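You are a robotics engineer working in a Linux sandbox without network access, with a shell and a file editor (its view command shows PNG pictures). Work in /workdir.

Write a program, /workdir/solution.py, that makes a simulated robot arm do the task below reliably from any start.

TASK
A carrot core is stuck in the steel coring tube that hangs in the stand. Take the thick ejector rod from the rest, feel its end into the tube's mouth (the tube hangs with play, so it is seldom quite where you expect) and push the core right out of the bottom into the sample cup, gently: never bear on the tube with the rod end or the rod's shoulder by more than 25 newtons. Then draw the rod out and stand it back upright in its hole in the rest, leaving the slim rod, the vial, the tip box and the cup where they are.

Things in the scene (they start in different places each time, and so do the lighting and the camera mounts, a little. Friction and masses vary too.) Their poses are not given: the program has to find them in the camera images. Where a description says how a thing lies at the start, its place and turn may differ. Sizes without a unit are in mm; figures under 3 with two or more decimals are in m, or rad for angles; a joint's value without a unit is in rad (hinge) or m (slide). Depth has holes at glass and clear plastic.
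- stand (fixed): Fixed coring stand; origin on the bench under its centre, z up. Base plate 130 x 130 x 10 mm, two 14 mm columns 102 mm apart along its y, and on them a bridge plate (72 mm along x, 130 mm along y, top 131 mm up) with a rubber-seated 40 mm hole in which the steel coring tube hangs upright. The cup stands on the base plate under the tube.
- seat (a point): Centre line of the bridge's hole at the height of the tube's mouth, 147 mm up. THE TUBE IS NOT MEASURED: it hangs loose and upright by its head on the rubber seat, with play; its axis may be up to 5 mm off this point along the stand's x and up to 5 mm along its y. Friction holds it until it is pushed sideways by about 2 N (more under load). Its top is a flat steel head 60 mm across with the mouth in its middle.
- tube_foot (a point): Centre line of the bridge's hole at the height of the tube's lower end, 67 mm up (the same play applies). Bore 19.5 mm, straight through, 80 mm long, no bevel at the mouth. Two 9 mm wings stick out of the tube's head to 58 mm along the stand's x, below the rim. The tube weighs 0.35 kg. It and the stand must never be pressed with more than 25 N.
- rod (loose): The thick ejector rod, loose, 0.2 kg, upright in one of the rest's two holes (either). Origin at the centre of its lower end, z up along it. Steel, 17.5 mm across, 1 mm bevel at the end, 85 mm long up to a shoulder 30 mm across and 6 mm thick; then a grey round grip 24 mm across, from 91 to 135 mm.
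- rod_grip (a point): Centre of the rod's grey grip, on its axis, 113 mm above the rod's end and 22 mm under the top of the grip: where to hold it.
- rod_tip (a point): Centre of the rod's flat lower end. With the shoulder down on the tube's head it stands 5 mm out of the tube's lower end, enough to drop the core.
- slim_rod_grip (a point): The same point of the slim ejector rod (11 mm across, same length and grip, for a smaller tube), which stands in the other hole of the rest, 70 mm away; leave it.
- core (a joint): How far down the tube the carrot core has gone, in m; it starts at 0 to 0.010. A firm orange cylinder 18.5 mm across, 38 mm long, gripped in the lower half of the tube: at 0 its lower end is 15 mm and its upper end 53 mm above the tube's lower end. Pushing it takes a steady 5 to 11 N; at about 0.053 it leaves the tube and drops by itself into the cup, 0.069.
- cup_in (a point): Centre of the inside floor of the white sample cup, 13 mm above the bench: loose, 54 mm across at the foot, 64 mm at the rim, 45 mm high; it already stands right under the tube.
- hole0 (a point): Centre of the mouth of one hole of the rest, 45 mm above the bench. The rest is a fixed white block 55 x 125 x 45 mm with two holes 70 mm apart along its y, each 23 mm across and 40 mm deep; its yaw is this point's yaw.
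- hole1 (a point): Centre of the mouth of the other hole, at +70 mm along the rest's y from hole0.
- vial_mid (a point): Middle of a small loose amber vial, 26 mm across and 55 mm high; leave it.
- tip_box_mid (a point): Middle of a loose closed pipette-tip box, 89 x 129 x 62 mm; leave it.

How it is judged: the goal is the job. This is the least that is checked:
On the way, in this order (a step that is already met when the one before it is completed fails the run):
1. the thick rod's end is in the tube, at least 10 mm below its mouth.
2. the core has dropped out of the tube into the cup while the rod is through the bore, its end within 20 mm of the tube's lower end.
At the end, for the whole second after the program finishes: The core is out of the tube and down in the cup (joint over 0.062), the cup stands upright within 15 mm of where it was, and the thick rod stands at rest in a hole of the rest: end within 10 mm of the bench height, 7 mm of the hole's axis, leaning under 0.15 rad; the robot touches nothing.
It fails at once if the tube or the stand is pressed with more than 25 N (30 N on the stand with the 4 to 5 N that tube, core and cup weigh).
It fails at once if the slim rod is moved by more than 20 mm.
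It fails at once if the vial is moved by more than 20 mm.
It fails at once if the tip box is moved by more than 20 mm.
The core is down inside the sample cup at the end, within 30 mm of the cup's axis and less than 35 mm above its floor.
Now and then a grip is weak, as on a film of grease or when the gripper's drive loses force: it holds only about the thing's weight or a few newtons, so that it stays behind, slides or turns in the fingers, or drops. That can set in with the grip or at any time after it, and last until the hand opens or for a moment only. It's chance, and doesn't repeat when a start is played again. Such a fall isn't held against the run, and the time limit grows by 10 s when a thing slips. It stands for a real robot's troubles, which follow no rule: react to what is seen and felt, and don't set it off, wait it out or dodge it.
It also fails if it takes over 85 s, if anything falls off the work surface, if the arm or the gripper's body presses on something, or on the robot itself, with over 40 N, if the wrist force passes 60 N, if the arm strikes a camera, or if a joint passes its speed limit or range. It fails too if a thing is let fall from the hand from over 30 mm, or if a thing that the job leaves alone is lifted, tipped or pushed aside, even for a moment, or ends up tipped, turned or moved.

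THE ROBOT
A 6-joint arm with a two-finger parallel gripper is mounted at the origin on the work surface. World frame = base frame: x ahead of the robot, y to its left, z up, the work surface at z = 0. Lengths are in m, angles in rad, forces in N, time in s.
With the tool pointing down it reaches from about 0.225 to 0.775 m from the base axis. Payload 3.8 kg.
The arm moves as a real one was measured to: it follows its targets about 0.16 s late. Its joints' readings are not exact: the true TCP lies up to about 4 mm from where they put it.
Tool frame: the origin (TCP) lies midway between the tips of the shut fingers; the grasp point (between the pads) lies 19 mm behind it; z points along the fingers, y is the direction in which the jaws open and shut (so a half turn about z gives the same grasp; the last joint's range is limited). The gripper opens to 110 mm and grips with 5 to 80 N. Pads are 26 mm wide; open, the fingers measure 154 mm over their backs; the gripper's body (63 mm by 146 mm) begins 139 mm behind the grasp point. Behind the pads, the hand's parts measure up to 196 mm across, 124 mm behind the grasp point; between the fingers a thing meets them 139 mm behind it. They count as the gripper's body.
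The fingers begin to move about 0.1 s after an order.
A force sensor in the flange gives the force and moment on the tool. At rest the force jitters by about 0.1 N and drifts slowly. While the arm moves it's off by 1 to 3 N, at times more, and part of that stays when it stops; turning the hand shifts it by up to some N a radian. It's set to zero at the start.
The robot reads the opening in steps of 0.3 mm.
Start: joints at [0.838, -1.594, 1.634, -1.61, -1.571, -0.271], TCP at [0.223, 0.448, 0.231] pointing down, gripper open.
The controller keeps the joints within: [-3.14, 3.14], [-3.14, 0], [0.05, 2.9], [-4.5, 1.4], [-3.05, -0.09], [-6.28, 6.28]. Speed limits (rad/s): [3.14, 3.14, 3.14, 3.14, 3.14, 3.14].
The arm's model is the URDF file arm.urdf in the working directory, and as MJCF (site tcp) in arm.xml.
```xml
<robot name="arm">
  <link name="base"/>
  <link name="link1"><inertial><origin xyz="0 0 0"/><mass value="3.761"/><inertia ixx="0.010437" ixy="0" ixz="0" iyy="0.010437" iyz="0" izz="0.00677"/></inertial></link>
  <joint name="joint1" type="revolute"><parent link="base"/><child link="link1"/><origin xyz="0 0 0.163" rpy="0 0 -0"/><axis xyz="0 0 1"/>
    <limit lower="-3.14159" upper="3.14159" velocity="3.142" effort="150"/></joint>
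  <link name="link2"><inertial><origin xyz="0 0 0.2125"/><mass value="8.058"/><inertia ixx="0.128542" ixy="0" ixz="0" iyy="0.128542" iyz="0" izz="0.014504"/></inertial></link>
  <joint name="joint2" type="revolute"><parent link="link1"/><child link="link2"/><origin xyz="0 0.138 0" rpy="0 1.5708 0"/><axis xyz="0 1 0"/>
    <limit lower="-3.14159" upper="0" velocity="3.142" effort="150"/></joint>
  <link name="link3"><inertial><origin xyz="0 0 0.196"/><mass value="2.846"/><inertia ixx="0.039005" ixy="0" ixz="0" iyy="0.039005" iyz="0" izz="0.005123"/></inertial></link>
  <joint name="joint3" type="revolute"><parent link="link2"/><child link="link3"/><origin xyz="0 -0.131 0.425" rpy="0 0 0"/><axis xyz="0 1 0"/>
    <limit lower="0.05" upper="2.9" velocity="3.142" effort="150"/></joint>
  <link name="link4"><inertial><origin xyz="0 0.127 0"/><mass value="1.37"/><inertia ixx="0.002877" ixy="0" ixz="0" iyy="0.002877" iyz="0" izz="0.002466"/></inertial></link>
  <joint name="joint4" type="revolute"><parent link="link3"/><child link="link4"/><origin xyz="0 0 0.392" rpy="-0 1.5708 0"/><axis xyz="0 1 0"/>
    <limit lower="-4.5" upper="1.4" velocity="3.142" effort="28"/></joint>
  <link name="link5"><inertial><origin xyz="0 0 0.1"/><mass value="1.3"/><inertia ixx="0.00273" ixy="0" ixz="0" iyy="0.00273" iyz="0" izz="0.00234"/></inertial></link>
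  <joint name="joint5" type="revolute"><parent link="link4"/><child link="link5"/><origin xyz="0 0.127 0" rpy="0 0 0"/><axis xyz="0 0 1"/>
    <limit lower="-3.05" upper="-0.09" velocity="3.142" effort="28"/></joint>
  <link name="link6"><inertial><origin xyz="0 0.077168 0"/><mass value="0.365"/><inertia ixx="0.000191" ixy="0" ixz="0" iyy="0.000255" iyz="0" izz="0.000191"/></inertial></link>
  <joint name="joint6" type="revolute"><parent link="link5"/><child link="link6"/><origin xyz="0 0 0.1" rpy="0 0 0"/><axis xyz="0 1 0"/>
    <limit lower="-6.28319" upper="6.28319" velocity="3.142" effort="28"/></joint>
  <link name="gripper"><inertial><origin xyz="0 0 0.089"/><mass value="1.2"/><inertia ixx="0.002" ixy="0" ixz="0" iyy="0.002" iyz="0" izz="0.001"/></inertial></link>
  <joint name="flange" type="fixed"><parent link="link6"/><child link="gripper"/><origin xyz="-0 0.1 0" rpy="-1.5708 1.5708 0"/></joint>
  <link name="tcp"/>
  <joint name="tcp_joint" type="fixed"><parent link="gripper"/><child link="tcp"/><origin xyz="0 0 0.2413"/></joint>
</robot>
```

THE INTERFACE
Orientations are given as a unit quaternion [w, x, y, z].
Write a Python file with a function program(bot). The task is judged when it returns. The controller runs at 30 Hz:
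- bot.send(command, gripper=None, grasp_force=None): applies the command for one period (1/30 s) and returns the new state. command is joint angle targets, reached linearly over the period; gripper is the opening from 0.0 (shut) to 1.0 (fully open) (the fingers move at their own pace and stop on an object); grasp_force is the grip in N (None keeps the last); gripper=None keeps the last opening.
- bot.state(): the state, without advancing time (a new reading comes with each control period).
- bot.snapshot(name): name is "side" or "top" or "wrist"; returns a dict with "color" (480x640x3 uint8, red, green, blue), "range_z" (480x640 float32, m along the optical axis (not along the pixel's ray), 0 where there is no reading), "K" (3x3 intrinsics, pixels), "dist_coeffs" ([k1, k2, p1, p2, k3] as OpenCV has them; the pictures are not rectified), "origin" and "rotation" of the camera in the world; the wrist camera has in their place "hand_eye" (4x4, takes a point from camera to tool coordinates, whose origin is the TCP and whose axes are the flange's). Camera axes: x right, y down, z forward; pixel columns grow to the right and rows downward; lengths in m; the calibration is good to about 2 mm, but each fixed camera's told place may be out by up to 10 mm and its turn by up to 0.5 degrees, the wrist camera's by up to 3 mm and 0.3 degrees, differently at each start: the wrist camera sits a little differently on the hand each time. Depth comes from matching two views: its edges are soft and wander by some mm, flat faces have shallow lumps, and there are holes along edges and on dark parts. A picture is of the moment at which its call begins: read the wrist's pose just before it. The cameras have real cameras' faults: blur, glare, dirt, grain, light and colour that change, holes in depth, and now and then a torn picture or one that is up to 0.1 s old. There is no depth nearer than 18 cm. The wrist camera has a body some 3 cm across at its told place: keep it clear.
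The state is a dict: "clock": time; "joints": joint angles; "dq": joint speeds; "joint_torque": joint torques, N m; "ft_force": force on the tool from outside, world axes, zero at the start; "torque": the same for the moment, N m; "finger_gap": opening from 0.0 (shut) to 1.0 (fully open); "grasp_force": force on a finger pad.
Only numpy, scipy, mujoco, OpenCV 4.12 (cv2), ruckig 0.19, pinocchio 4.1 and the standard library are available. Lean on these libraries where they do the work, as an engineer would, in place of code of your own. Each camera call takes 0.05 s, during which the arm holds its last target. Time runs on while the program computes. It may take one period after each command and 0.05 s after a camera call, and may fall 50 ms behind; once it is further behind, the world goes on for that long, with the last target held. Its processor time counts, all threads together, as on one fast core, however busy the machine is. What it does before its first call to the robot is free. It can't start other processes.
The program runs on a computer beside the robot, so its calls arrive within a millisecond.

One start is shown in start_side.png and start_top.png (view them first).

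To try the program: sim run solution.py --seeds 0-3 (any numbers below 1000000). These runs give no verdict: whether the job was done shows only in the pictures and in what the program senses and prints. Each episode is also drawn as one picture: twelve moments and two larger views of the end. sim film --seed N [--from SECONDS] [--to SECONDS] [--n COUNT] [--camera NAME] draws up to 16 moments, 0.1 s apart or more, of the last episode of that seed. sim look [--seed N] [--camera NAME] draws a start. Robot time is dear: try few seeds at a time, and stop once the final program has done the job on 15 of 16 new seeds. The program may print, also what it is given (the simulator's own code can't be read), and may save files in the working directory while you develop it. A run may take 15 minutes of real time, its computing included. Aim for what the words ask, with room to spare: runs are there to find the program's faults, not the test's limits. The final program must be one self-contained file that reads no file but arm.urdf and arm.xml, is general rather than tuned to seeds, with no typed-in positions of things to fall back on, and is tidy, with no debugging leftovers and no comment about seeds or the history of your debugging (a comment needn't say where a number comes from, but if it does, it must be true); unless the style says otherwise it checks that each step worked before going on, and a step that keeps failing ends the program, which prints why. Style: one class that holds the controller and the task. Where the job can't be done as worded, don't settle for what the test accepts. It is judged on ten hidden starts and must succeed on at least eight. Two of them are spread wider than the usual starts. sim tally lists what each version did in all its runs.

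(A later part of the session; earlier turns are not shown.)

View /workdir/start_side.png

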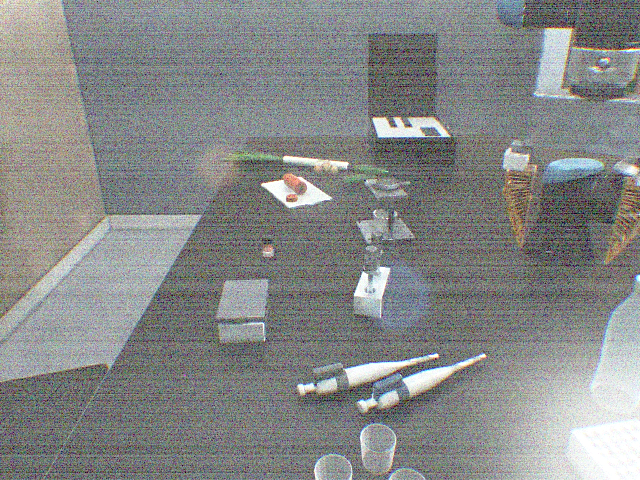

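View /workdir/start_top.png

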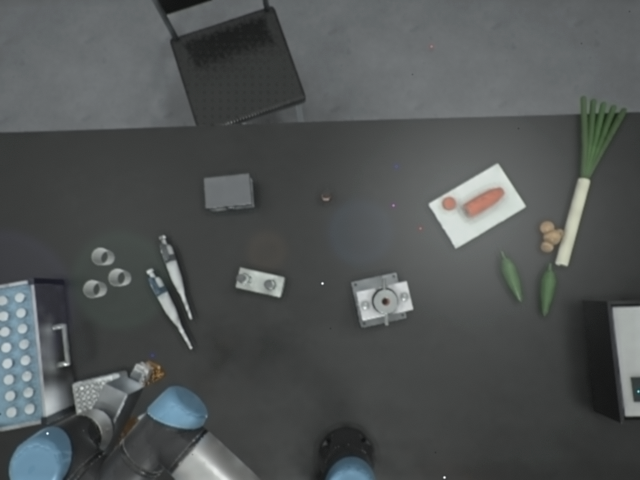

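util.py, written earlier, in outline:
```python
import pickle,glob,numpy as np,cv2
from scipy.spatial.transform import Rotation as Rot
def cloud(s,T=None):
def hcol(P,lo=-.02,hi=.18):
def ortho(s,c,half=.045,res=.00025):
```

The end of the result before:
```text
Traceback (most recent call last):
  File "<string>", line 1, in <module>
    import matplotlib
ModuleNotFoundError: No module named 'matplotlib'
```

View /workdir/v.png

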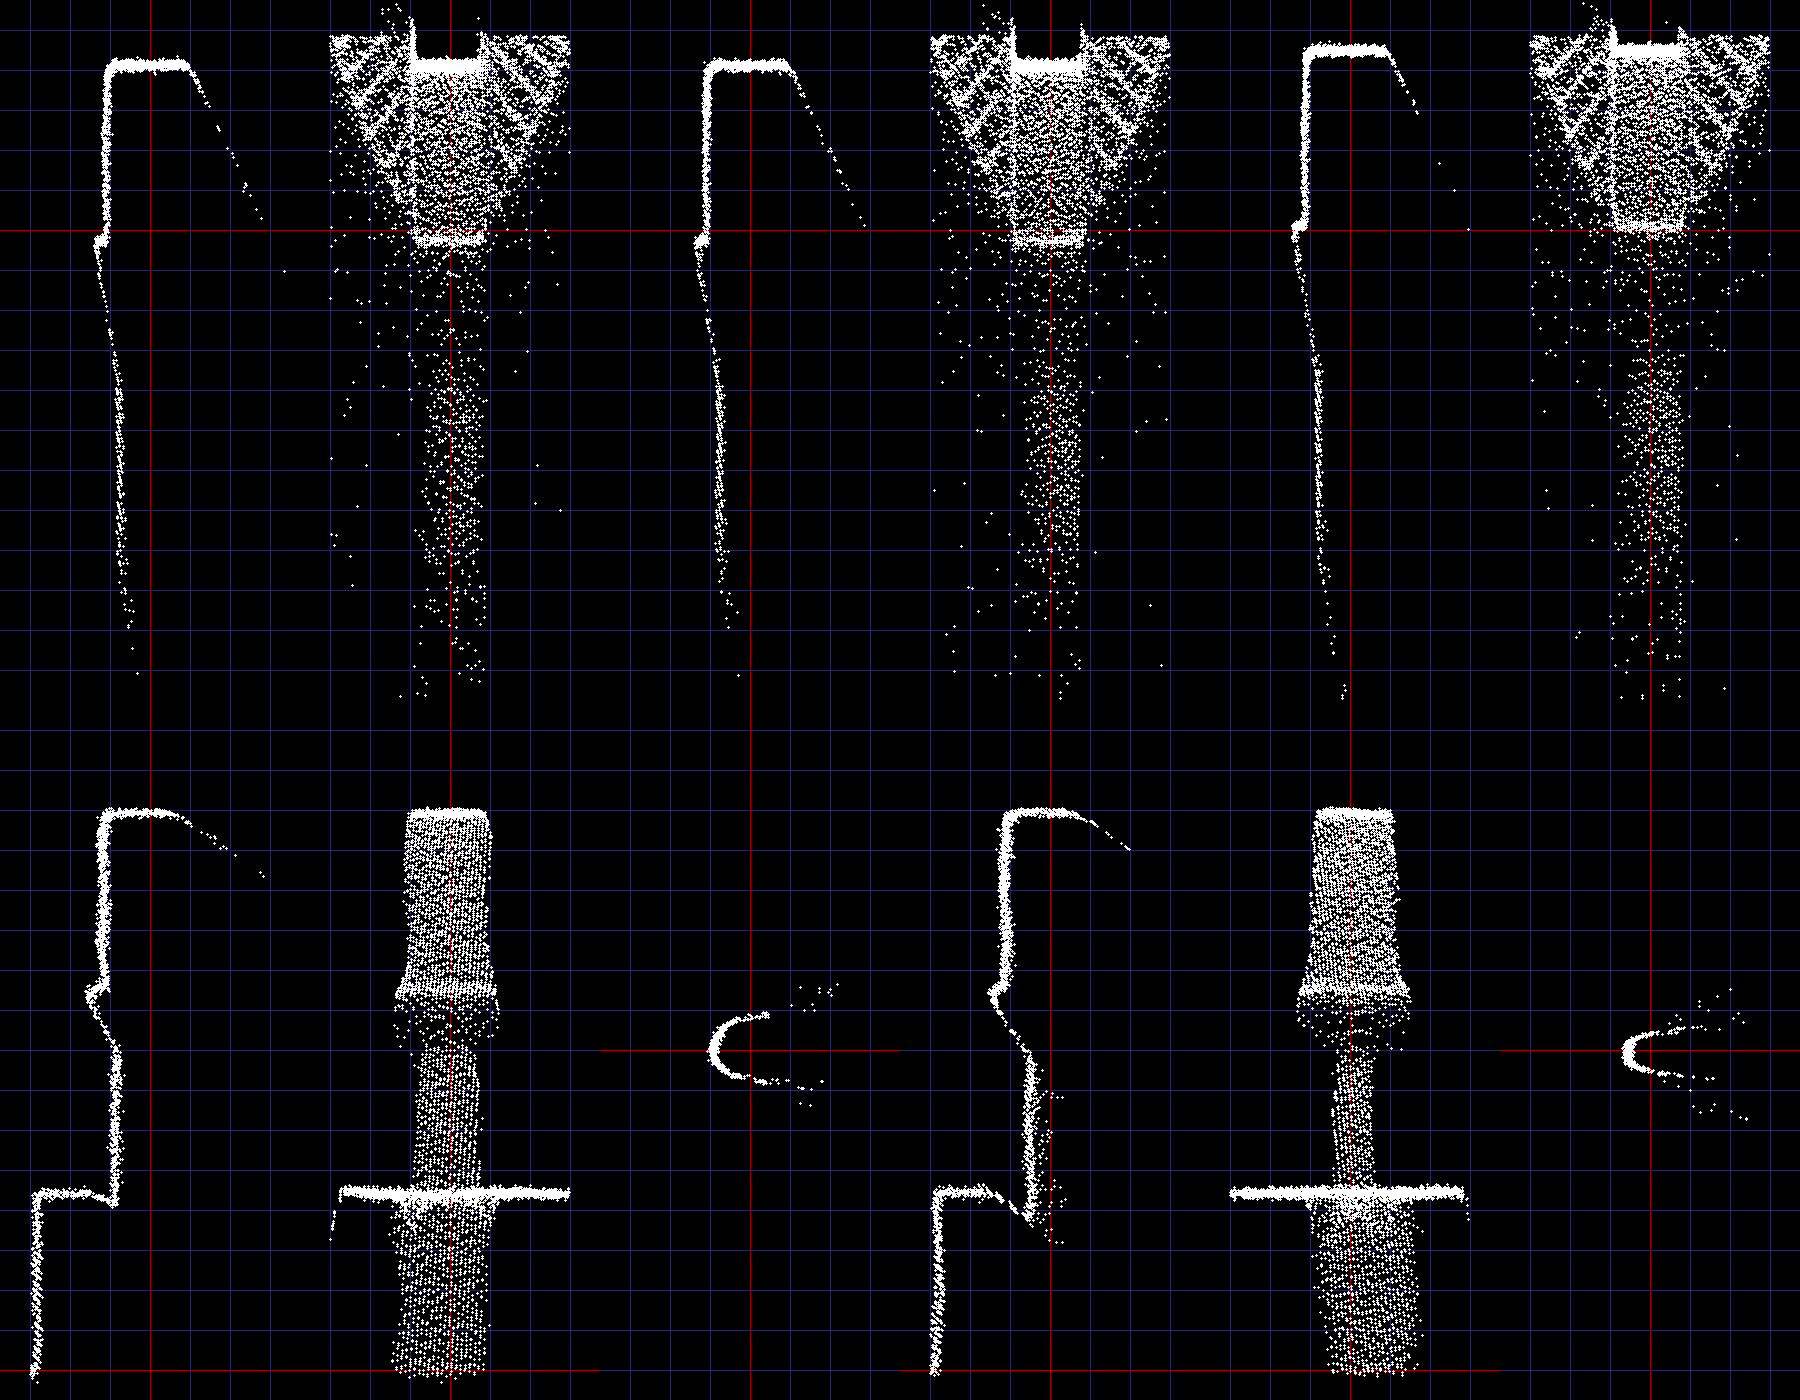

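```bash
cd /workdir; cat > solution.py <<'E'
"""Push a carrot core out of a coring tube with the thick ejector rod, then put the rod back.

The top camera finds the stand and the rest roughly. The wrist camera's depth then measures both
the rod in the hand and the opening it has to enter, so that the errors of the camera's mount and
of the arm largely cancel. The last millimetres are done by feel.

A rod's pose is a pair (top, axis): the centre of the top of its grip, and the unit vector from
there to its end. Units are m, rad, N and s.
"""
from collections import Counter

import cv2
import mujoco
import numpy as np
from ruckig import InputParameter, Ruckig, Trajectory
from scipy.optimize import least_squares
from scipy.spatial import cKDTree
from scipy.spatial.transform import Rotation

DT = 1 / 30
UP = np.array([0.0, 0.0, 1.0])
FLIP = np.diag([1.0, -1.0, -1.0])       # the tool pointing down, at yaw 0

# The robot
JOINT_LOW = np.array([-3.14, -3.14, 0.05, -4.5, -3.05, -6.28])
JOINT_HIGH = np.array([3.14, 0.0, 2.9, 1.4, -0.09, 6.28])
JOINT_SPEED = 2.0
REACH = 0.225, 0.775
YAW_MAX = 1.0                           # yaws are kept in the turn below this, to suit joint 6
FULL_GAP = 0.110

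# The things
ROD_LENGTH = 0.135
ROD_PARTS = ((0.0, 0.044, 0.012), (0.044, 0.050, 0.015), (0.050, 0.135, 0.00875))  # from, to, radius
GRIP_MIDDLE = 0.022
REST_SIZE, REST_TOP, ROD_TOP = (0.125, 0.055), 0.045, 0.140
HOLE_RADIUS, HOLE_DEPTH, HOLE_PITCH = 0.0115, 0.040, 0.070
BRIDGE_SIZE, BRIDGE_TOP = (0.130, 0.072), 0.131
MOUTH_HEIGHT, BORE_RADIUS, HEAD_RADIUS, TUBE_LENGTH = 0.147, 0.00975, 0.030, 0.080

# The job
GRIP_FORCE = 70.0
GRIP_DEPTH = 0.040                      # TCP below the rod's top; the shoulder stays clear of the tips
APPROACH_GAP = 0.048
EMPTY_GAP = 0.008
CARRY_HEIGHT = 0.190                    # of the rod's end: clears the stand even if the rod slides
PUSH_DEPTH = 0.083                      # past the tube's foot, 2 mm short of the shoulder touching
TOUCH_FORCE, PUSH_FORCE, BUMP_FORCE = 4.0, 16.0, 15.0
SLIP = 0.002
TRIES = 4


class CoreEjector:
    """The arm's controller, its perception and the task. A failed step raises RuntimeError."""

    def __init__(self, bot):
        self.bot = bot
        self.model = mujoco.MjModel.from_xml_path("arm.xml")
        self.data = mujoco.MjData(self.model)
        self.state = bot.state()
        self.q = np.array(self.state["joints"])
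        self.pos, self.rot = self.fk(self.q)        # the commanded pose
        self.home = self.pos + 0.05 * UP, self.rot
        self.opening = 1.0
        self.force_zero = np.zeros(3)

        self.rays = {}                  # per camera, each pixel's ray
        self.view = None                # the last picture, with its camera's pose and its points
        self.camera_shift = np.zeros(3)  # correction to the wrist camera's told place
        self.scenery = None             # the top camera's points at the start
        self.top_shift = np.zeros(3)    # from the top camera's coordinates to the arm's

        self.bench = 0.0                # height of the bench as the wrist camera sees it
        self.yaw = None                 # of the hand, with the jaws across the rest
        self.mouth = self.hole = self.slim_top = None
        self.rod_top = None             # where to look for the thick rod when it is not held
        self.hold = None                # the rod's pose in the tool frame while it is held
        self.pushes = 0
        self.pushed_through = self.core_out = self.stowed = False

    # ------------------------------------------------------------------ the task

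    def run(self):
        failures = Counter()
        while step := self.next_step(failures):
            try:
                if sum(failures.values()):
                    self.back_off()
                step()
            except RuntimeError as why:
                failures[step] += 1
                self.say(f"{step.__name__} failed: {why}")
                if failures[step] >= TRIES and step != self.eject:
                    self.say(f"giving up: {step.__name__} keeps failing")
                    return
        if self.core_out:
            self.say("done: the core is in the cup and the rod stands in the rest")
        else:
            self.say("giving up: eject keeps failing; the rod is back in the rest")

    def next_step(self, failures):
        to_eject = not self.core_out and failures[self.eject] < TRIES
        if self.hole is None:
            return self.survey
        if self.hold is None:
            return None if self.stowed and not to_eject else self.take
        in_line = self.hold[1][2] > np.cos(0.2)
        return self.eject if to_eject and in_line else self.stow

    def survey(self):
        """Find the stand and the rest, and tell the thick rod from the slim one."""
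        self.look_from_top()
        scenery = self.view["points"]
        yaws = np.arange(0, np.pi, np.pi / 24)
        area = np.zeros(3), REACH[1], 0.004
        stand, _ = self.match("the stand", area, yaws, [(BRIDGE_TOP + 0.005, 0.022, self.bridge_shape)])
        seen_rest, yaw = self.match_rest(area, yaws)
        self.yaw = yaw + np.pi * round((self.yaw_of(self.home[1]) - yaw) / np.pi)
        self.look()
        self.calibrate_on_fingers()

        # The rods differ only below their shoulders, so they are viewed at a slant across the rest.
        along, across, _ = self.down(self.yaw).T
        side = min((across, -across), key=lambda s: abs(np.linalg.norm(seen_rest + 0.27 * s) - 0.52))
        slant = Rotation.from_rotvec(0.4 * np.cross(UP, side)).as_matrix() @ self.down(self.yaw)
        spot = seen_rest + 0.12 * side + 0.06 * along + 0.19 * UP
        self.move([*self.pos[:2], max(self.pos[2], self.home[0][2])])
        self.move([*spot[:2], 0.21], slant)
        self.look()
        rest, yaw = self.match_rest((seen_rest, 0.12, 0.002), self.yaw + np.arange(-0.2, 0.21, 0.04))
        half_pitch = HOLE_PITCH / 2 * self.down(yaw)[:, 0]
        rods = [self.standing_rod(rest + sign * half_pitch) for sign in (1, -1)]
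        if None in rods:
            raise RuntimeError("the two rods are not both seen in the rest")
        widths = [self.shaft_width(rod) for rod in rods]
        if not abs(widths[0] - widths[1]) > 0.003:
            raise RuntimeError(f"the shafts cannot be told apart (widths {np.round(widths, 4)})")
        thick, slim = rods if widths[0] > widths[1] else rods[::-1]
        self.say(f"shafts measure {max(widths) * 1e3:.1f} and {min(widths) * 1e3:.1f} mm")

        self.bench = thick[0][2] - ROD_TOP
        self.scenery, self.top_shift = scenery, rest - seen_rest + self.bench * UP
        self.yaw, self.rod_top, self.slim_top = yaw, thick[0], slim[0]
        self.mouth = stand + self.top_shift + MOUTH_HEIGHT * UP
        self.hole = thick[0] + (ROD_TOP - REST_TOP) * thick[1]

    def take(self):
        """Find the thick rod, wherever it is, and lift it to carrying height."""
        self.stowed, self.opening = False, 1.0
        rod = self.hover_over_rod()
        if rod is None:
            rod = self.search_bench()
            if rod[1][2] > -0.8:
                return self.take_lying(rod)
            self.rod_top = rod[0]
            rod = self.hover_over_rod()
            if rod is None:
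                raise RuntimeError("the rod is not where it was seen")
        top, axis = rod
        rot = self.turn_onto(-UP, axis) @ self.down(self.yaw)
        self.opening = APPROACH_GAP / FULL_GAP
        self.move(top - 0.01 * axis, rot, speed=0.15)
        self.move(top + GRIP_DEPTH * axis, speed=0.1)
        self.close_on(rod)
        self.draw_out()

    def take_lying(self, rod):
        """Pick up a fallen rod with the hand leaning over its grip, ready to be stood in the rest."""
        top, axis = rod
        points = self.cloud()
        points = np.vstack([points[self.rod_distance(points, top, axis) > 0.012][::8],
                            self.cloud(self.scenery)[::2] + self.top_shift])
        obstacles = points[points[:, 2] > self.bench + 0.014]
        for lean in (0.8, 0.65, 0.95, 0.5):
            rot = self.down(np.arctan2(-axis[1], -axis[0])) @ Rotation.from_rotvec([0, -lean, 0]).as_matrix()
            pos = top + GRIP_MIDDLE * axis + 0.015 * rot[:, 2]
            pos -= rot[:, 2] * max(0.0, self.bench + 0.003 + 0.013 * np.sin(lean) - pos[2]) / np.cos(lean)
            if self.hand_is_clear(pos, rot, obstacles) and self.can_reach(pos, rot):
                break
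        else:
            raise RuntimeError("there is no room for the hand at the fallen rod")
        start = pos - 0.05 * rot[:, 2]
        self.opening = APPROACH_GAP / FULL_GAP
        self.move([*start[:2], self.pos[2]], rot)
        self.move(start, speed=0.25)
        self.move(pos, speed=0.05)
        self.close_on(rod)
        self.move([*pos[:2], CARRY_HEIGHT + ROD_LENGTH], speed=0.15)
        self.look()
        self.hold = self.held_rod()

    def eject(self):
        """Look down the tube; if the core is still in it, push it out and withdraw."""
        self.carry_to(self.mouth + self.down(self.yaw)[:, 0] * self.camera_reach(), self.yaw)
        self.look()
        self.hold = self.held_rod()
        self.mouth = self.find_opening("the tube's mouth", self.mouth, self.head_shape)
        self.core_out = self.core_is_out()
        if self.core_out or self.hold[1][2] < np.cos(0.2):
            return
        self.pushes += 1
        if self.pushes > 2 * TRIES or self.pushed_through:
            self.pushed_through = False
            raise RuntimeError("the core is still in the tube")
        self.enter(self.mouth, self.yaw)
        if not self.press(self.mouth[2] - PUSH_DEPTH + 0.008, 0.015, PUSH_FORCE):
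            raise RuntimeError("the rod meets too much resistance in the tube")
        slid = self.follow_slide()
        reached = self.press(self.mouth[2] - PUSH_DEPTH, 0.005, PUSH_FORCE)
        self.wait(0.3)
        self.pushed_through = reached and self.load()[2] < TOUCH_FORCE
        if abs(slid) > SLIP:
            self.say(f"the rod slid {abs(slid) * 1e3:.0f} mm in the fingers: taking a new grip")
            self.press(self.mouth[2] - PUSH_DEPTH - 0.003, 0.005, TOUCH_FORCE)
            self.release()
        else:
            self.draw_out()

    def stow(self):
        """Stand the rod in its hole, let go and check that it stands."""
        yaw = self.yaw
        if self.hold[1][2] < np.cos(0.2):       # the hand will lean: away from the slim rod
            away = np.sign(self.hold[1][0]) * (self.hole - self.slim_top)
            yaw = np.arctan2(away[1], away[0])
        self.carry_to(self.hole, yaw)
        self.look()
        self.hold = self.held_rod()
        self.hole = self.find_opening("the rest's hole", self.hole, self.hole_shape)
        self.enter(self.hole, yaw)
        floor = self.hole[2] - HOLE_DEPTH
        if self.press(floor + 0.004, 0.02, TOUCH_FORCE + 1):
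            self.press(floor - 0.003, 0.006, TOUCH_FORCE - 1)
        if self.rod_end()[2] > floor + 0.008:
            raise RuntimeError("the rod sticks in the hole")
        self.release()
        rod = self.hover_over_rod()
        if rod is None:
            raise RuntimeError("the rod is not seen in the rest")
        end = rod[0] + ROD_LENGTH * rod[1]
        if np.linalg.norm((end - self.hole)[:2]) > 0.012 or end[2] > floor + 0.006 or rod[1][2] > -np.cos(0.145):
            raise RuntimeError("the rod does not stand properly in the rest")
        self.stowed = True

    def back_off(self):
        """Rise clear of everything, after a failure."""
        if self.hold is not None:
            self.move(self.pos + UP * max(0.0, self.bench + CARRY_HEIGHT - self.rod_end()[2]), speed=0.1)
        elif self.rod_top is not None:
            self.opening = max(self.opening, APPROACH_GAP / FULL_GAP)
            self.wait(0.3)
            self.move(self.pos + UP * max(0.0, self.rod_top[2] + 0.03 - self.pos[2]), speed=0.15)

    def say(self, text):
        print(f"[{self.state['clock']:5.1f} s] {text}")

    # ------------------------------------------------------------------ handling the rod

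    def hover_over_rod(self):
        """Bring the open hand over the rod's expected place. Returns the rod if it stands there."""
        self.opening = 1.0
        for _ in range(3):
            target = self.rod_top + 0.03 * UP
            if np.linalg.norm((target - self.pos)[:2]) > 0.2:
                self.move([*target[:2], max(target[2], self.pos[2])], self.down(self.yaw))
            self.move(target, self.down(self.yaw))
            self.look()
            rod = self.standing_rod(self.rod_top)
            if rod is None or np.linalg.norm(rod[0] - self.slim_top) < 0.025:
                return None
            near = np.linalg.norm(rod[0] - self.rod_top) < 0.02
            self.rod_top = rod[0]
            if near:
                return rod
        return None

    def close_on(self, rod):
        self.wait(0.2)
        self.opening = 0.0
        self.wait(0.6)
        if not EMPTY_GAP < self.gap() < 0.027:
            self.opening = APPROACH_GAP / FULL_GAP
            raise RuntimeError(f"the fingers closed to {self.gap() * 1e3:.0f} mm, not on the grip")
        self.hold = (rod[0] - self.pos) @ self.rot, rod[1] @ self.rot

    def draw_out(self):
        """Lift the rod a little, check that it came along, then lift it to carrying height."""
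        start, axis = self.pos, self.rot @ self.hold[1]
        self.move(start - 0.012 * axis, speed=0.05)
        slid = self.follow_slide()
        if slid > SLIP:
            self.move(self.pos + max(0.0, 0.012 - slid) * axis, speed=0.03)
            self.release()
            raise RuntimeError(f"the grip is weak: the rod stayed {slid * 1e3:.0f} mm behind")
        rise = self.bench + CARRY_HEIGHT - self.rod_end()[2]
        self.move(self.pos + axis * rise / axis[2], speed=0.15, accel=0.5)

    def follow_slide(self):
        """Measure how far the rod has slid out of the fingers, and allow for it from now on."""
        self.look()
        top, axis = self.hold
        slid = (self.held_rod()[0] - top) @ axis
        self.hold = top + slid * axis, axis
        return slid

    def release(self):
        self.rod_top = self.pos + self.rot @ self.hold[0]
        self.hold, self.opening = None, APPROACH_GAP / FULL_GAP
        self.wait(0.5)
        self.move(self.pos - 0.02 * self.rot[:, 2], speed=0.1)
        self.move([*self.pos[:2], self.rod_top[2] + 0.03], speed=0.15)

    def rod_end(self):
        return self.pos + self.rot @ (self.hold[0] + ROD_LENGTH * self.hold[1])

    def place_end(self, point, yaw, **limits):
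        """Move so that the held rod is upright with its end at the point."""
        top, axis = self.hold
        rot = self.down(yaw) @ self.turn_onto(axis, UP)
        self.move(point - rot @ (top + ROD_LENGTH * axis), rot, **limits)

    def carry_to(self, point, yaw):
        self.place_end(np.array([*point[:2], self.bench + CARRY_HEIGHT]), yaw, accel=0.7)

    def enter(self, opening, yaw):
        """Feel the rod's end 15 mm into an opening: at its measured place, else in a ring round it."""
        ring = [0.0028 * np.array([np.cos(a), np.sin(a), 0]) for a in np.arange(6) * np.pi / 3]
        self.place_end(opening + 0.025 * UP, yaw, speed=0.25, accel=0.7)
        for offset in [np.zeros(3)] + ring:
            self.place_end(opening + offset + 0.003 * UP, yaw, speed=0.05)
            self.tare()
            if (self.press(opening[2] - 0.003, 0.006, TOUCH_FORCE)
                    and self.press(opening[2] - 0.015, 0.012, TOUCH_FORCE + 1)):
                return
            self.say("the rod's end met the rim")
            self.move(self.pos + UP * (opening[2] + 0.003 - self.rod_end()[2]), speed=0.05)
            if abs(self.follow_slide()) > 3 * SLIP:
                raise RuntimeError("the rod has shifted in the fingers")
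        raise RuntimeError("the rod's end does not find the opening")

    def press(self, height, speed, limit):
        """Lower the rod's end to a height, yielding sideways. False if the force limit stops it."""
        while (left := self.rod_end()[2] - height) > 1e-6:
            load = self.load()
            side = np.linalg.norm(load[:2])
            if load[2] > limit or side > 10.0:
                self.step(self.pos + UP * (self.fk(self.state["joints"])[0][2] - self.pos[2]), self.rot)
                return False
            give = 0.0005 * load[:2] * max(0.0, 1 - 2.5 / max(side, 1e-6))
            pace = min(speed, 0.005) if load[2] > 13.0 else speed
            self.step(self.pos + np.array([*(give * DT), -min(left, pace * DT)]), self.rot)
        return True

    def hand_is_clear(self, pos, rot, obstacles):
        """Whether the hand, camera and wrist are free at this pose and on the way down to it."""
        for lift in (0.0, 0.05, 0.1):
            x, y, z = ((obstacles - pos - lift * (UP - rot[:, 2])) @ rot).T
            fingers = (z < 0.003) & (abs(x) < 0.018) & (abs(y) < APPROACH_GAP / 2 + np.clip(0.008 - z / 2, 0, 0.03))
            body = (z < -0.13) & (abs(x) < 0.09) & (abs(y) < 0.11)
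            wrist = (z < -0.28) & (np.hypot(x, y) < 0.16)
            if np.count_nonzero((fingers | body | wrist) & (z > -0.45)) > 8:
                return False
        return True

    # ------------------------------------------------------------------ perception

    def look(self, camera="wrist"):
        """Let the arm settle and keep the median of three depth pictures as the current view."""
        if camera == "wrist":
            self.wait(0.35)
        pos, rot = self.fk(self.bot.state()["joints"])
        shots = [self.bot.snapshot(camera) for _ in range(3)]
        view = shots[0]
        a, b, c = (shot["range_z"] for shot in shots)
        depth = np.maximum(np.minimum(a, b), np.minimum(np.maximum(a, b), c))
        depth[depth == 0] = np.nan
        if camera == "wrist":
            view["eye"] = pos + rot @ (view["hand_eye"][:3, 3] + self.camera_shift)
            view["axes"] = rot @ view["hand_eye"][:3, :3]
        else:
            view["eye"] = np.array(view["origin"])
            view["axes"] = Rotation.from_quat(view["rotation"], scalar_first=True).as_matrix()
        if camera not in self.rays:
            pixels = np.indices(depth.shape, np.float32)[::-1].reshape(2, -1).T
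            flat = cv2.undistortPoints(pixels[:, None].copy(), view["K"], view["dist_coeffs"])
            self.rays[camera] = np.dstack([flat.reshape(*depth.shape, 2), np.ones_like(depth)])
        view["points"] = cv2.transform(self.rays[camera] * depth[..., None], np.c_[view["axes"], view["eye"]])
        view["tool"] = pos, rot
        self.view = view

    def look_from_top(self):
        """The top camera's view, with its heights set so that the bench is at zero."""
        self.look("top")
        points = self.cloud()[::10]
        level = np.median(points[(abs(points[:, 2]) < 0.03) & self.in_reach(points), 2])
        self.view["points"][..., 2] -= level
        self.view["eye"][2] -= level

    def cloud(self, points=None):
        points = (self.view["points"] if points is None else points).reshape(-1, 3)
        return points[np.isfinite(points[:, 2])]

    def points_near(self, centre, radius):
        """The view's points within a radius of the vertical through the centre."""
        points = self.view["points"].reshape(-1, 3)
        return points[np.hypot(points[:, 0] - centre[0], points[:, 1] - centre[1]) < radius].astype(float)

    def points_in_tool(self, radius):
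        pos, rot = self.view["tool"]
        return (self.points_near(pos, radius) - pos) @ rot

    def camera_reach(self):
        """How far the wrist camera sits behind the TCP along the tool's x."""
        return self.wrist_offset

    def calibrate_on_fingers(self):
        """Correct the wrist camera's place along the jaws: the open pads lie evenly about the TCP."""
        self.wrist_offset = -self.view["hand_eye"][0, 3]
        x, y, z = self.points_in_tool(0.08).T
        pads = (abs(x) < 0.007) & (abs(z + 0.024) < 0.016) & (abs(abs(y) - self.gap() / 2) < 0.008)
        left, right = y[pads & (y > 0)], y[pads & (y < 0)]
        if min(len(left), len(right)) > 20:
            self.camera_shift[1] -= (np.median(left) + np.median(right)) / 2

    def level_map(self, area, height, tolerance):
        """A map of the level at this height: 1 on a surface there, -1 over lower things, 0 if unseen."""
        centre, half, cell = area
        view, size = self.view, 2 * round(half / cell) + 1
        drop = height - view["eye"][2]
        principal = (view["eye"][:2] - centre[:2]) / cell + size // 2
        plan = np.array([[drop / cell, 0, principal[0]], [0, drop / cell, principal[1]], [0, 0, 1]])
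        maps = cv2.initUndistortRectifyMap(view["K"], view["dist_coeffs"], view["axes"], plan,
                                           (size, size), cv2.CV_32FC1)
        above = view["points"][..., 2] - np.float32(height)
        labels = (abs(above) <= tolerance).astype(np.float32) - (above < -tolerance)
        return cv2.remap(labels, *maps, cv2.INTER_LINEAR)

    def match(self, name, area, yaws, levels):
        """Place and yaw of the thing whose outlines best fit the view.

        Each level is (height, tolerance, shape); shape(x, y) gives the masks of the thing's surface
        at that height and of the free space beside it.
        """
        centre, half, cell = area
        maps = [self.level_map(area, height, tolerance) for height, tolerance, _ in levels]
        ticks = np.arange(-round(half / cell), round(half / cell) + 1) * cell
        reachable = self.in_reach(np.dstack(np.meshgrid(ticks + centre[0], ticks + centre[1])))
        u, v = np.meshgrid(*[ticks[abs(ticks) < min(0.09, 0.6 * half + 0.02)]] * 2)
        best = -1.0, None, None
        for yaw in yaws:
            x, y = u * np.cos(yaw) + v * np.sin(yaw), v * np.cos(yaw) - u * np.sin(yaw)
            score = 0
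            for level, (_, _, shape) in zip(maps, levels):
                solid, free = shape(x, y)
                kernel = (solid / solid.sum() - free / free.sum()) / (2 * len(levels))
                score = score + cv2.filter2D(level, -1, kernel.astype(np.float32), borderType=cv2.BORDER_CONSTANT)
            _, peak, _, (i, j) = cv2.minMaxLoc(cv2.GaussianBlur(score, (0, 0), 1.5) * reachable)
            if peak > best[0]:
                best = peak, np.array([centre[0] + ticks[i], centre[1] + ticks[j], 0.0]), yaw
        if best[0] < 0.55:
            raise RuntimeError(f"{name} is not found (best match {best[0]:.2f})")
        return best[1:]

    def match_rest(self, area, yaws):
        return self.match("the rest", area, yaws, [(REST_TOP, 0.012, self.block_shape),
                                                   (ROD_TOP - 0.01, 0.025, self.grips_shape)])

    def find_opening(self, name, guess, shape):
        """Centre of a round opening in a flat face near the guess."""
        heights = self.points_near(guess, 0.035)[:, 2]
        heights = heights[abs(heights - guess[2]) < 0.008]
        if len(heights) < 100:
            raise RuntimeError(f"{name} is not in view")
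        height = np.median(heights)
        centre, _ = self.match(name, (guess, 0.05, 0.0004), [0.0], [(height, 0.002, shape)])
        if np.linalg.norm((centre - guess)[:2]) > 0.025:
            raise RuntimeError(f"{name} is not where it was expected")
        return centre + height * UP

    @staticmethod
    def plate_shape(x, y, size):
        outside = np.maximum(abs(x) - size[0] / 2, abs(y) - size[1] / 2)
        return outside < 0, (outside > 0.003) & (outside < 0.015)

    def bridge_shape(self, x, y):
        return self.plate_shape(x, y, BRIDGE_SIZE)

    def block_shape(self, x, y):
        return self.plate_shape(x, y, REST_SIZE)

    @staticmethod
    def grips_shape(x, y):
        r = np.hypot(abs(x) - HOLE_PITCH / 2, y)
        return r < 0.011, (r > 0.016) & (r < 0.03)

    @staticmethod
    def head_shape(x, y):
        r = np.hypot(x, y)
        free = (r < BORE_RADIUS) | ((r > HEAD_RADIUS) & (r < HEAD_RADIUS + 0.003))
        return (r > BORE_RADIUS) & (r < HEAD_RADIUS), free

    @staticmethod
    def hole_shape(x, y):
        r = np.hypot(x, y)
        return (r > HOLE_RADIUS) & (r < HOLE_RADIUS + 0.007), r < HOLE_RADIUS

    def core_is_out(self):
        """Whether what is seen down the bore lies below the tube; without depth, go by the push."""
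        heights = self.points_near(self.mouth, 0.005)[:, 2]
        if len(heights) < 10:
            return self.pushed_through
        depth = self.mouth[2] - np.median(heights)
        self.say(f"the core's top is {depth * 1e3:.0f} mm below the mouth")
        return depth > TUBE_LENGTH + 0.008

    @staticmethod
    def rod_distance(points, top, axis):
        """Signed distance of each point from the thick rod's surface."""
        offset = points - top
        along = offset @ axis
        radial = np.sqrt(np.maximum(np.einsum("ij,ij->i", offset, offset) - along ** 2, 0))
        distance = np.inf
        for start, stop, radius in ROD_PARTS:
            a, r = abs(along - (start + stop) / 2) - (stop - start) / 2, radial - radius
            part = np.hypot(np.maximum(a, 0), np.maximum(r, 0)) + np.minimum(np.maximum(a, r), 0)
            distance = np.minimum(distance, part)
        return distance

    def fit_rod(self, points, guesses):
        """The rod's pose that fits the points, starting from the best guess; None if it fits badly."""
        sample = points[::len(points) // 300 + 1]
        top, axis = min(guesses, key=lambda g: np.minimum(abs(self.rod_distance(sample, *g)), 0.004).sum())
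        for margin, noise in ((0.008, 0.002), (0.003, 0.0005)):
            near = points[abs(self.rod_distance(points, top, axis)) < margin]
            if len(near) < 100:
                return None
            near = near[::len(near) // 800 + 1]
            normals = np.linalg.svd(axis[None])[2][1:]

            def pose(p, top=top, axis=axis, normals=normals):
                turned = axis + p[3:] @ normals / ROD_LENGTH
                return top + p[:3], turned / np.linalg.norm(turned)

            fit = least_squares(lambda p: self.rod_distance(near, *pose(p)), np.zeros(5),
                                loss="cauchy", f_scale=noise, x_scale=0.002, max_nfev=15)
            top, axis = pose(fit.x)
        distance = abs(self.rod_distance(points, top, axis))
        return (top, axis) if np.sum(distance < 0.0015) > 0.6 * np.sum(distance < 0.006) else None

    def standing_rod(self, guess):
        """The rod standing near the guess, or None."""
        pos, rot = self.view["tool"]
        points = self.points_near(guess, 0.032)
        points = points[(points - pos) @ rot[:, 2] > 0.008]
        if len(points) < 200:
            return None
        height = np.sort(points[:, 2])[-60]
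        if height < 0.11:
            return None
        top = points[abs(points[:, 2] - height) < 0.003].mean(axis=0)
        return self.fit_rod(points[points[:, 2] > height - 0.048], [(top, -UP)])

    def shaft_width(self, rod):
        """Width of a rod's shaft between the rest and the shoulder, across the line of sight."""
        top, axis = rod
        sight = np.cross(axis, np.cross(top - self.view["eye"], axis))
        sight /= np.linalg.norm(sight)
        offset = self.points_near(top, 0.025) - top
        shaft = offset[(abs(offset @ axis - 0.078) < 0.011) & (offset @ sight < 0.002)]
        if len(shaft) < 20:
            return np.nan
        return np.ptp(np.percentile(shaft @ np.cross(axis, sight), [5, 95])) / 0.9

    def held_rod(self):
        """The rod's pose in the tool frame, allowing for its having slid or turned in the fingers."""
        points = self.points_in_tool(0.15)
        jaw = np.where(points[:, 2] < 0.004, self.gap() / 2 - 0.002, 0.016)
        points = points[(abs(points[:, 1]) < jaw) & (np.linalg.norm(points, axis=1) < 0.14)]
        top, axis = self.hold
        pivot = top + GRIP_MIDDLE * axis
        turns = [0.0, 0.05, -0.05, 0.1, -0.1, 0.2, -0.2] + list(np.arange(0.3, 1.1, 0.1))
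        axes = Rotation.from_rotvec(np.outer(turns, [0, 1, 0])).apply(axis)
        rod = self.fit_rod(points, [(pivot + (slide - GRIP_MIDDLE) * turned, turned)
                                    for turned in axes for slide in np.arange(-0.005, 0.04, 0.005)])
        if rod is None:
            raise RuntimeError("the rod is not seen properly in the hand")
        return rod

    def search_bench(self):
        """Find a fallen rod as the new thing in the top view, and measure it from close by."""
        self.move([*self.pos[:2], max(self.pos[2], self.home[0][2])])
        self.move(*self.home)
        self.look_from_top()
        points = self.view["points"]
        before = cv2.dilate(cv2.medianBlur(np.nan_to_num(self.scenery[..., 2]), 3), np.ones((3, 3)))
        heights = cv2.medianBlur(np.nan_to_num(points[..., 2]), 3)
        new = (heights > before + 0.009) & (heights < 0.19) & (heights > 0.008) & self.in_reach(points)
        new = cv2.morphologyEx(new.astype(np.uint8), cv2.MORPH_OPEN, np.ones((3, 3)))
        count, labels, stats, _ = cv2.connectedComponentsWithStats(new)
        if count < 2:
            raise RuntimeError("the rod is not found within reach")
        blob = points[labels == 1 + np.argmax(stats[1:, cv2.CC_STAT_AREA])] + self.top_shift
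        centre = np.nanmean(blob, axis=0)

        spot = centre + self.down(self.yaw)[:, 0] * self.camera_reach()
        self.move([*spot[:2], self.pos[2]], self.down(self.yaw))
        self.look()
        rod = self.standing_rod(centre)
        if rod is None:
            points = self.points_near(centre, 0.12)
            points = points[(points[:, 2] > self.bench + 0.006) & (points[:, 2] < 0.19)]
            body = points[cKDTree(self.cloud(blob)).query(points)[0] < 0.02]
            if len(body) < 100:
                raise RuntimeError("the fallen rod is not seen from close by")
            middle = body.mean(axis=0) - 0.008 * UP
            line = np.linalg.svd(body - body.mean(axis=0), full_matrices=False)[2][0]
            rod = self.fit_rod(points, [(middle - back * axis, axis) for axis in (line, -line)
                                        for back in np.arange(0.015, 0.1, 0.004)])
        if rod is None or np.linalg.norm(rod[0] - self.slim_top) < 0.025:
            raise RuntimeError("what is new on the bench does not look like the rod")
        self.say(f"found the rod at {np.round(rod[0], 3)}")
        return rod

    # ------------------------------------------------------------------ the controller

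    def step(self, pos, rot):
        """Command a tool pose for one period, and notice if the rod has left the fingers."""
        self.q = self.ik(pos, rot, self.q)
        self.pos, self.rot = pos, rot
        self.state = self.bot.send(self.q, gripper=self.opening, grasp_force=GRIP_FORCE)
        if self.hold is not None and self.gap() < EMPTY_GAP:
            self.rod_top, self.hold = self.fk(self.state["joints"])[0], None
            raise RuntimeError("the rod has slipped out of the fingers")

    def wait(self, seconds):
        for _ in range(round(seconds / DT)):
            self.step(self.pos, self.rot)

    def move(self, pos, rot=None, speed=0.35, accel=1.0):
        """Move the TCP in a straight line, with limited jerk; stop and give way on a bump."""
        start, travel = self.pos, np.asarray(pos) - self.pos
        angles = self.angles(self.rot)
        turn = self.angles(self.rot if rot is None else rot) - angles
        length = max(np.linalg.norm(travel), 0.2 * np.linalg.norm(turn))
        if length < 1e-4:
            return

        def pose(share):
            yaw, *tilt = angles + share * turn
            return start + share * travel, self.down(yaw) @ Rotation.from_rotvec([*tilt, 0]).as_matrix()

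        pieces = int(length / 0.03) + 1
        path = [self.q]
        for share in np.arange(1, pieces + 1) / pieces:
            path.append(self.ik(*pose(share), path[-1]))
        speed = min(speed, JOINT_SPEED * length / pieces / abs(np.diff(path, axis=0)).max())

        goal, profile = InputParameter(1), Trajectory(1)
        goal.current_position, goal.target_position = [0.0], [length]
        goal.max_velocity, goal.max_acceleration, goal.max_jerk = [speed], [accel], [8 * accel]
        Ruckig(1).calculate(goal, profile)
        force = np.array(self.state["ft_force"])
        for tick in range(1, int(profile.duration / DT) + 2):
            self.step(*pose(profile.at_time(min(tick * DT, profile.duration))[0][0] / length))
            if np.linalg.norm(self.state["ft_force"] - force) > BUMP_FORCE:
                self.step(*self.fk(self.state["joints"]))
                raise RuntimeError("the hand bumped into something")

    def tare(self):
        self.wait(0.3)
        readings = []
        for _ in range(5):
            self.wait(DT)
            readings.append(self.state["ft_force"])
        self.force_zero = np.mean(readings, axis=0)

    def load(self):
        return self.state["ft_force"] - self.force_zero

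    def gap(self):
        return self.state["finger_gap"] * FULL_GAP

    def fk(self, q):
        self.data.qpos[:] = q
        mujoco.mj_kinematics(self.model, self.data)
        site = self.data.site("tcp")
        return site.xpos.copy(), site.xmat.reshape(3, 3).copy()

    def ik(self, pos, rot, q):
        jacobian = np.zeros((6, 6))
        for _ in range(40):
            at, facing = self.fk(q)
            error = np.r_[pos - at, Rotation.from_matrix(rot @ facing.T).as_rotvec()]
            if abs(error).max() < 1e-6:
                if np.all(q > JOINT_LOW) and np.all(q < JOINT_HIGH):
                    return q
                break
            mujoco.mj_comPos(self.model, self.data)
            mujoco.mj_jacSite(self.model, self.data, jacobian[:3], jacobian[3:], self.data.site("tcp").id)
            change = np.linalg.solve(jacobian.T @ jacobian + 1e-6 * np.eye(6), jacobian.T @ error)
            q = q + change / max(1.0, abs(change).max() / 0.3)
        raise RuntimeError(f"the arm cannot reach {np.round(pos, 3)}")

    def can_reach(self, pos, rot):
        """Whether the pose can be reached without folding the arm up on itself."""
        try:
            return self.ik(pos, rot, self.q)[2] < 2.6
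        except RuntimeError:
            return False

    @staticmethod
    def in_reach(points):
        radius = np.hypot(points[..., 0], points[..., 1])
        return (radius > REACH[0]) & (radius < REACH[1])

    @staticmethod
    def down(yaw):
        return Rotation.from_rotvec(yaw * UP).as_matrix() @ FLIP

    @staticmethod
    def turn_onto(vector, target):
        return Rotation.align_vectors([target], [vector])[0].as_matrix()

    def yaw_of(self, rot):
        level = self.turn_onto(rot[:, 2], -UP) @ rot
        return YAW_MAX - (YAW_MAX - np.arctan2(level[1, 0], level[0, 0])) % (2 * np.pi)

    def angles(self, rot):
        """An orientation as a yaw and the two parts of its tilt from pointing down."""
        yaw = self.yaw_of(rot)
        return np.r_[yaw, Rotation.from_matrix(self.down(yaw).T @ rot).as_rotvec()[:2]]


def program(bot):
    CoreEjector(bot).run()
E
cat > off.py <<'E'
from util import *
import solution as S, time
np.set_printoptions(precision=4,suppress=True,linewidth=160)
class Fake:
    def __init__(s): s.q=np.array([0.838, -1.594, 1.634, -1.61, -1.571, -0.271]); s.shots=[]; s.i=0
    def state(s): return dict(joints=s.q,clock=0,finger_gap=s.g if hasattr(s,'g') else 1.,ft_force=np.zeros(3))
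    def send(s,q,**k): return s.state()
    def snapshot(s,n): s.i+=1; return dict(s.shots[s.i%len(s.shots)])
def load(e,shots,cam='wrist'):
    e.bot.shots=shots
    if 'tcp' in shots[0]: T=shots[0]['tcp']; e.bot.q=e.ik(T[:3,3],T[:3,:3],e.q)
    t=time.process_time()
    e.look() if cam=='wrist' else e.look_from_top()
    return time.process_time()-t
if __name__=='__main__':
  cv2.setNumThreads(1)
  e=S.CoreEjector(Fake())
  ml=cv2.minMaxLoc;pk=[]
  def mm(x): r=ml(x);pk.append(r[1]);return r
  cv2.minMaxLoc=mm
  def P(): r=round(max(pk),2);pk.clear();return r
  yaws=np.arange(0,np.pi,np.pi/24);area=np.zeros(3),.775,.004
  for f in sorted(glob.glob('data/s0*')):
    d=pickle.load(open(f,'rb'));tl=load(e,d['top'],'top');t=time.process_time()
    print(e.match('s',area,yaws,[(.136,.022,e.bridge_shape)]),P(),e.match_rest(area,yaws),P(),tl,time.process_time()-t)
  for f in sorted(glob.glob('data/c[12]*')):
    sh=pickle.load(open(f,'rb'))[0];load(e,sh['top'],'top')
    st,_=e.match('s',area,yaws,[(.136,.022,e.bridge_shape)]);r,y=e.match_rest(area,yaws);P()
    load(e,sh['obl']);t=time.process_time();r,y=e.match_rest((r,.12,.002),y+np.arange(-.2,.21,.04));print(f,r,y,P())
    for sg in(1,-1):
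        rod=e.standing_rod(r+sg*.035*e.down(y)[:,0]);print(rod,e.shaft_width(rod))
    print(time.process_time()-t)
    for n in('stand','stand2','after'):
      if n in sh:
        tl=load(e,sh[n]);t=time.process_time();e.mouth=e.find_opening('m',st+[0,0,.146],e.head_shape);print(n,e.mouth,P(),e.core_is_out(),tl,time.process_time()-t)
    for n in('held0','held1','held2','stand','over','in','after'):
      if 'held0' in sh:
        e.bot.g=19/110;e.hold=np.array([0,0,-.04]),np.array([0,0,1.]);load(e,sh[n]);t=time.process_time();h=e.held_rod();print(n,h,h[0]+.135*h[1],time.process_time()-t)
    if 'held2' in sh: load(e,sh['held2']);print(e.find_opening('h',np.array([.457,.178,.044]),e.hole_shape),P())
E
python off.py
```

```text
(array([ 0.556, -0.124,  0.   ]), np.float64(1.7016960206944711)) 0.74 (array([0.448, 0.204, 0.   ]), np.float64(1.832595714594046)) 0.6 5.335945669000001 2.1626755650000007
(array([ 0.532, -0.136,  0.   ]), np.float64(1.1780972450961724)) 0.75 (array([0.608, 0.224, 0.   ]), np.float64(1.5707963267948966)) 0.64 0.511622784 1.8073986779999984
(array([ 0.428, -0.064,  0.   ]), np.float64(1.9634954084936205)) 0.75 (array([0.564, 0.24 , 0.   ]), np.float64(1.832595714594046)) 0.63 0.01736202700000078 1.9005530519999994
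(array([ 0.56 , -0.072,  0.   ]), np.float64(1.0471975511965976)) 0.75 (array([0.624, 0.14 , 0.   ]), np.float64(1.1780972450961724)) 0.62 0.011803454999999019 1.9017770920000032
(array([ 0.584, -0.096,  0.   ]), np.float64(1.1780972450961724)) 0.75 (array([0.532, 0.144, 0.   ]), np.float64(1.7016960206944711)) 0.62 0.010634684999999422 1.942727425000001
(array([ 0.648, -0.144,  0.   ]), np.float64(1.308996938995747)) 0.75 (array([0.5  , 0.148, 0.   ]), np.float64(1.5707963267948966)) 0.6 0.013151951000004658 1.695371545999997
data/c1_1799216137.pkl [0.6  0.22 0.  ] 1.6107963267948966 0.78
(array([0.6028, 0.2543, 0.1366]), array([ 0.0133,  0.0058, -0.9999])) 0.017236452272756397
(array([0.6047, 0.183 , 0.1364]), array([-0.0248,  0.0256, -0.9994])) 0.016042226297775335
0.312185190000001
[  0.0 s] the core's top is 30 mm below the mouth
stand [ 0.5248 -0.1452  0.1438] 0.83 False 0.007943031000003486 0.037833345999999324
[  0.0 s] the core's top is 30 mm below the mouth
stand2 [ 0.5248 -0.1452  0.1439] 0.86 False 0.005707568999994805 0.036748487000004104
data/c1_1799216140.pkl [0.568 0.224 0.   ] 1.872595714594046 0.76
(array([0.5622, 0.2567, 0.1374]), array([-0.0006,  0.0007, -1.    ])) 0.018104704571811618
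(array([0.5831, 0.1895, 0.1375]), array([-0.0176,  0.0071, -0.9998])) 0.010879138034003314
0.22791491599999603
[  0.0 s] the core's top is 32 mm below the mouth
stand [ 0.432  -0.0848  0.1454] 0.8 False 0.00556799399999619 0.03530229300000087
[  0.0 s] the core's top is 32 mm below the mouth
stand2 [ 0.4324 -0.0844  0.1454] 0.82 False 0.006829600000003211 0.03690481799999645
data/c2_1799216525.pkl [0.442 0.21  0.   ] 1.7925957145940459 0.73
(array([0.4395, 0.2462, 0.139 ]), array([ 0.0001, -0.0179, -0.9998])) 0.009789139364282969
(array([0.4576, 0.1779, 0.139 ]), array([-0.0017, -0.0145, -0.9999])) 0.015258966726681943
0.4206837289999896
[  0.0 s] the core's top is 34 mm below the mouth
stand [ 0.5528 -0.1224  0.1456] 0.83 False 0.007264821000006805 0.04382431099999451
[  0.0 s] the core's top is 96 mm below the mouth
after [ 0.5532 -0.1224  0.1457] 0.82 True 0.03572230499999307 0.04200905899999441
Traceback (most recent call last):
  File "/workdir/off.py", line 38, in <module>
    e.bot.g=19/110;e.hold=np.array([0,0,-.04]),np.array([0,0,1.]);load(e,sh[n]);t=time.process_time();h=e.held_rod();print(n,h,h[0]+.135*h[1],time.process_time()-t)
                                                                                                        ~~~~~~~~~~^^
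  File "/workdir/solution.py", line 585, in held_rod
    raise RuntimeError("the rod is not seen properly in the hand")
RuntimeError: the rod is not seen properly in the hand
```

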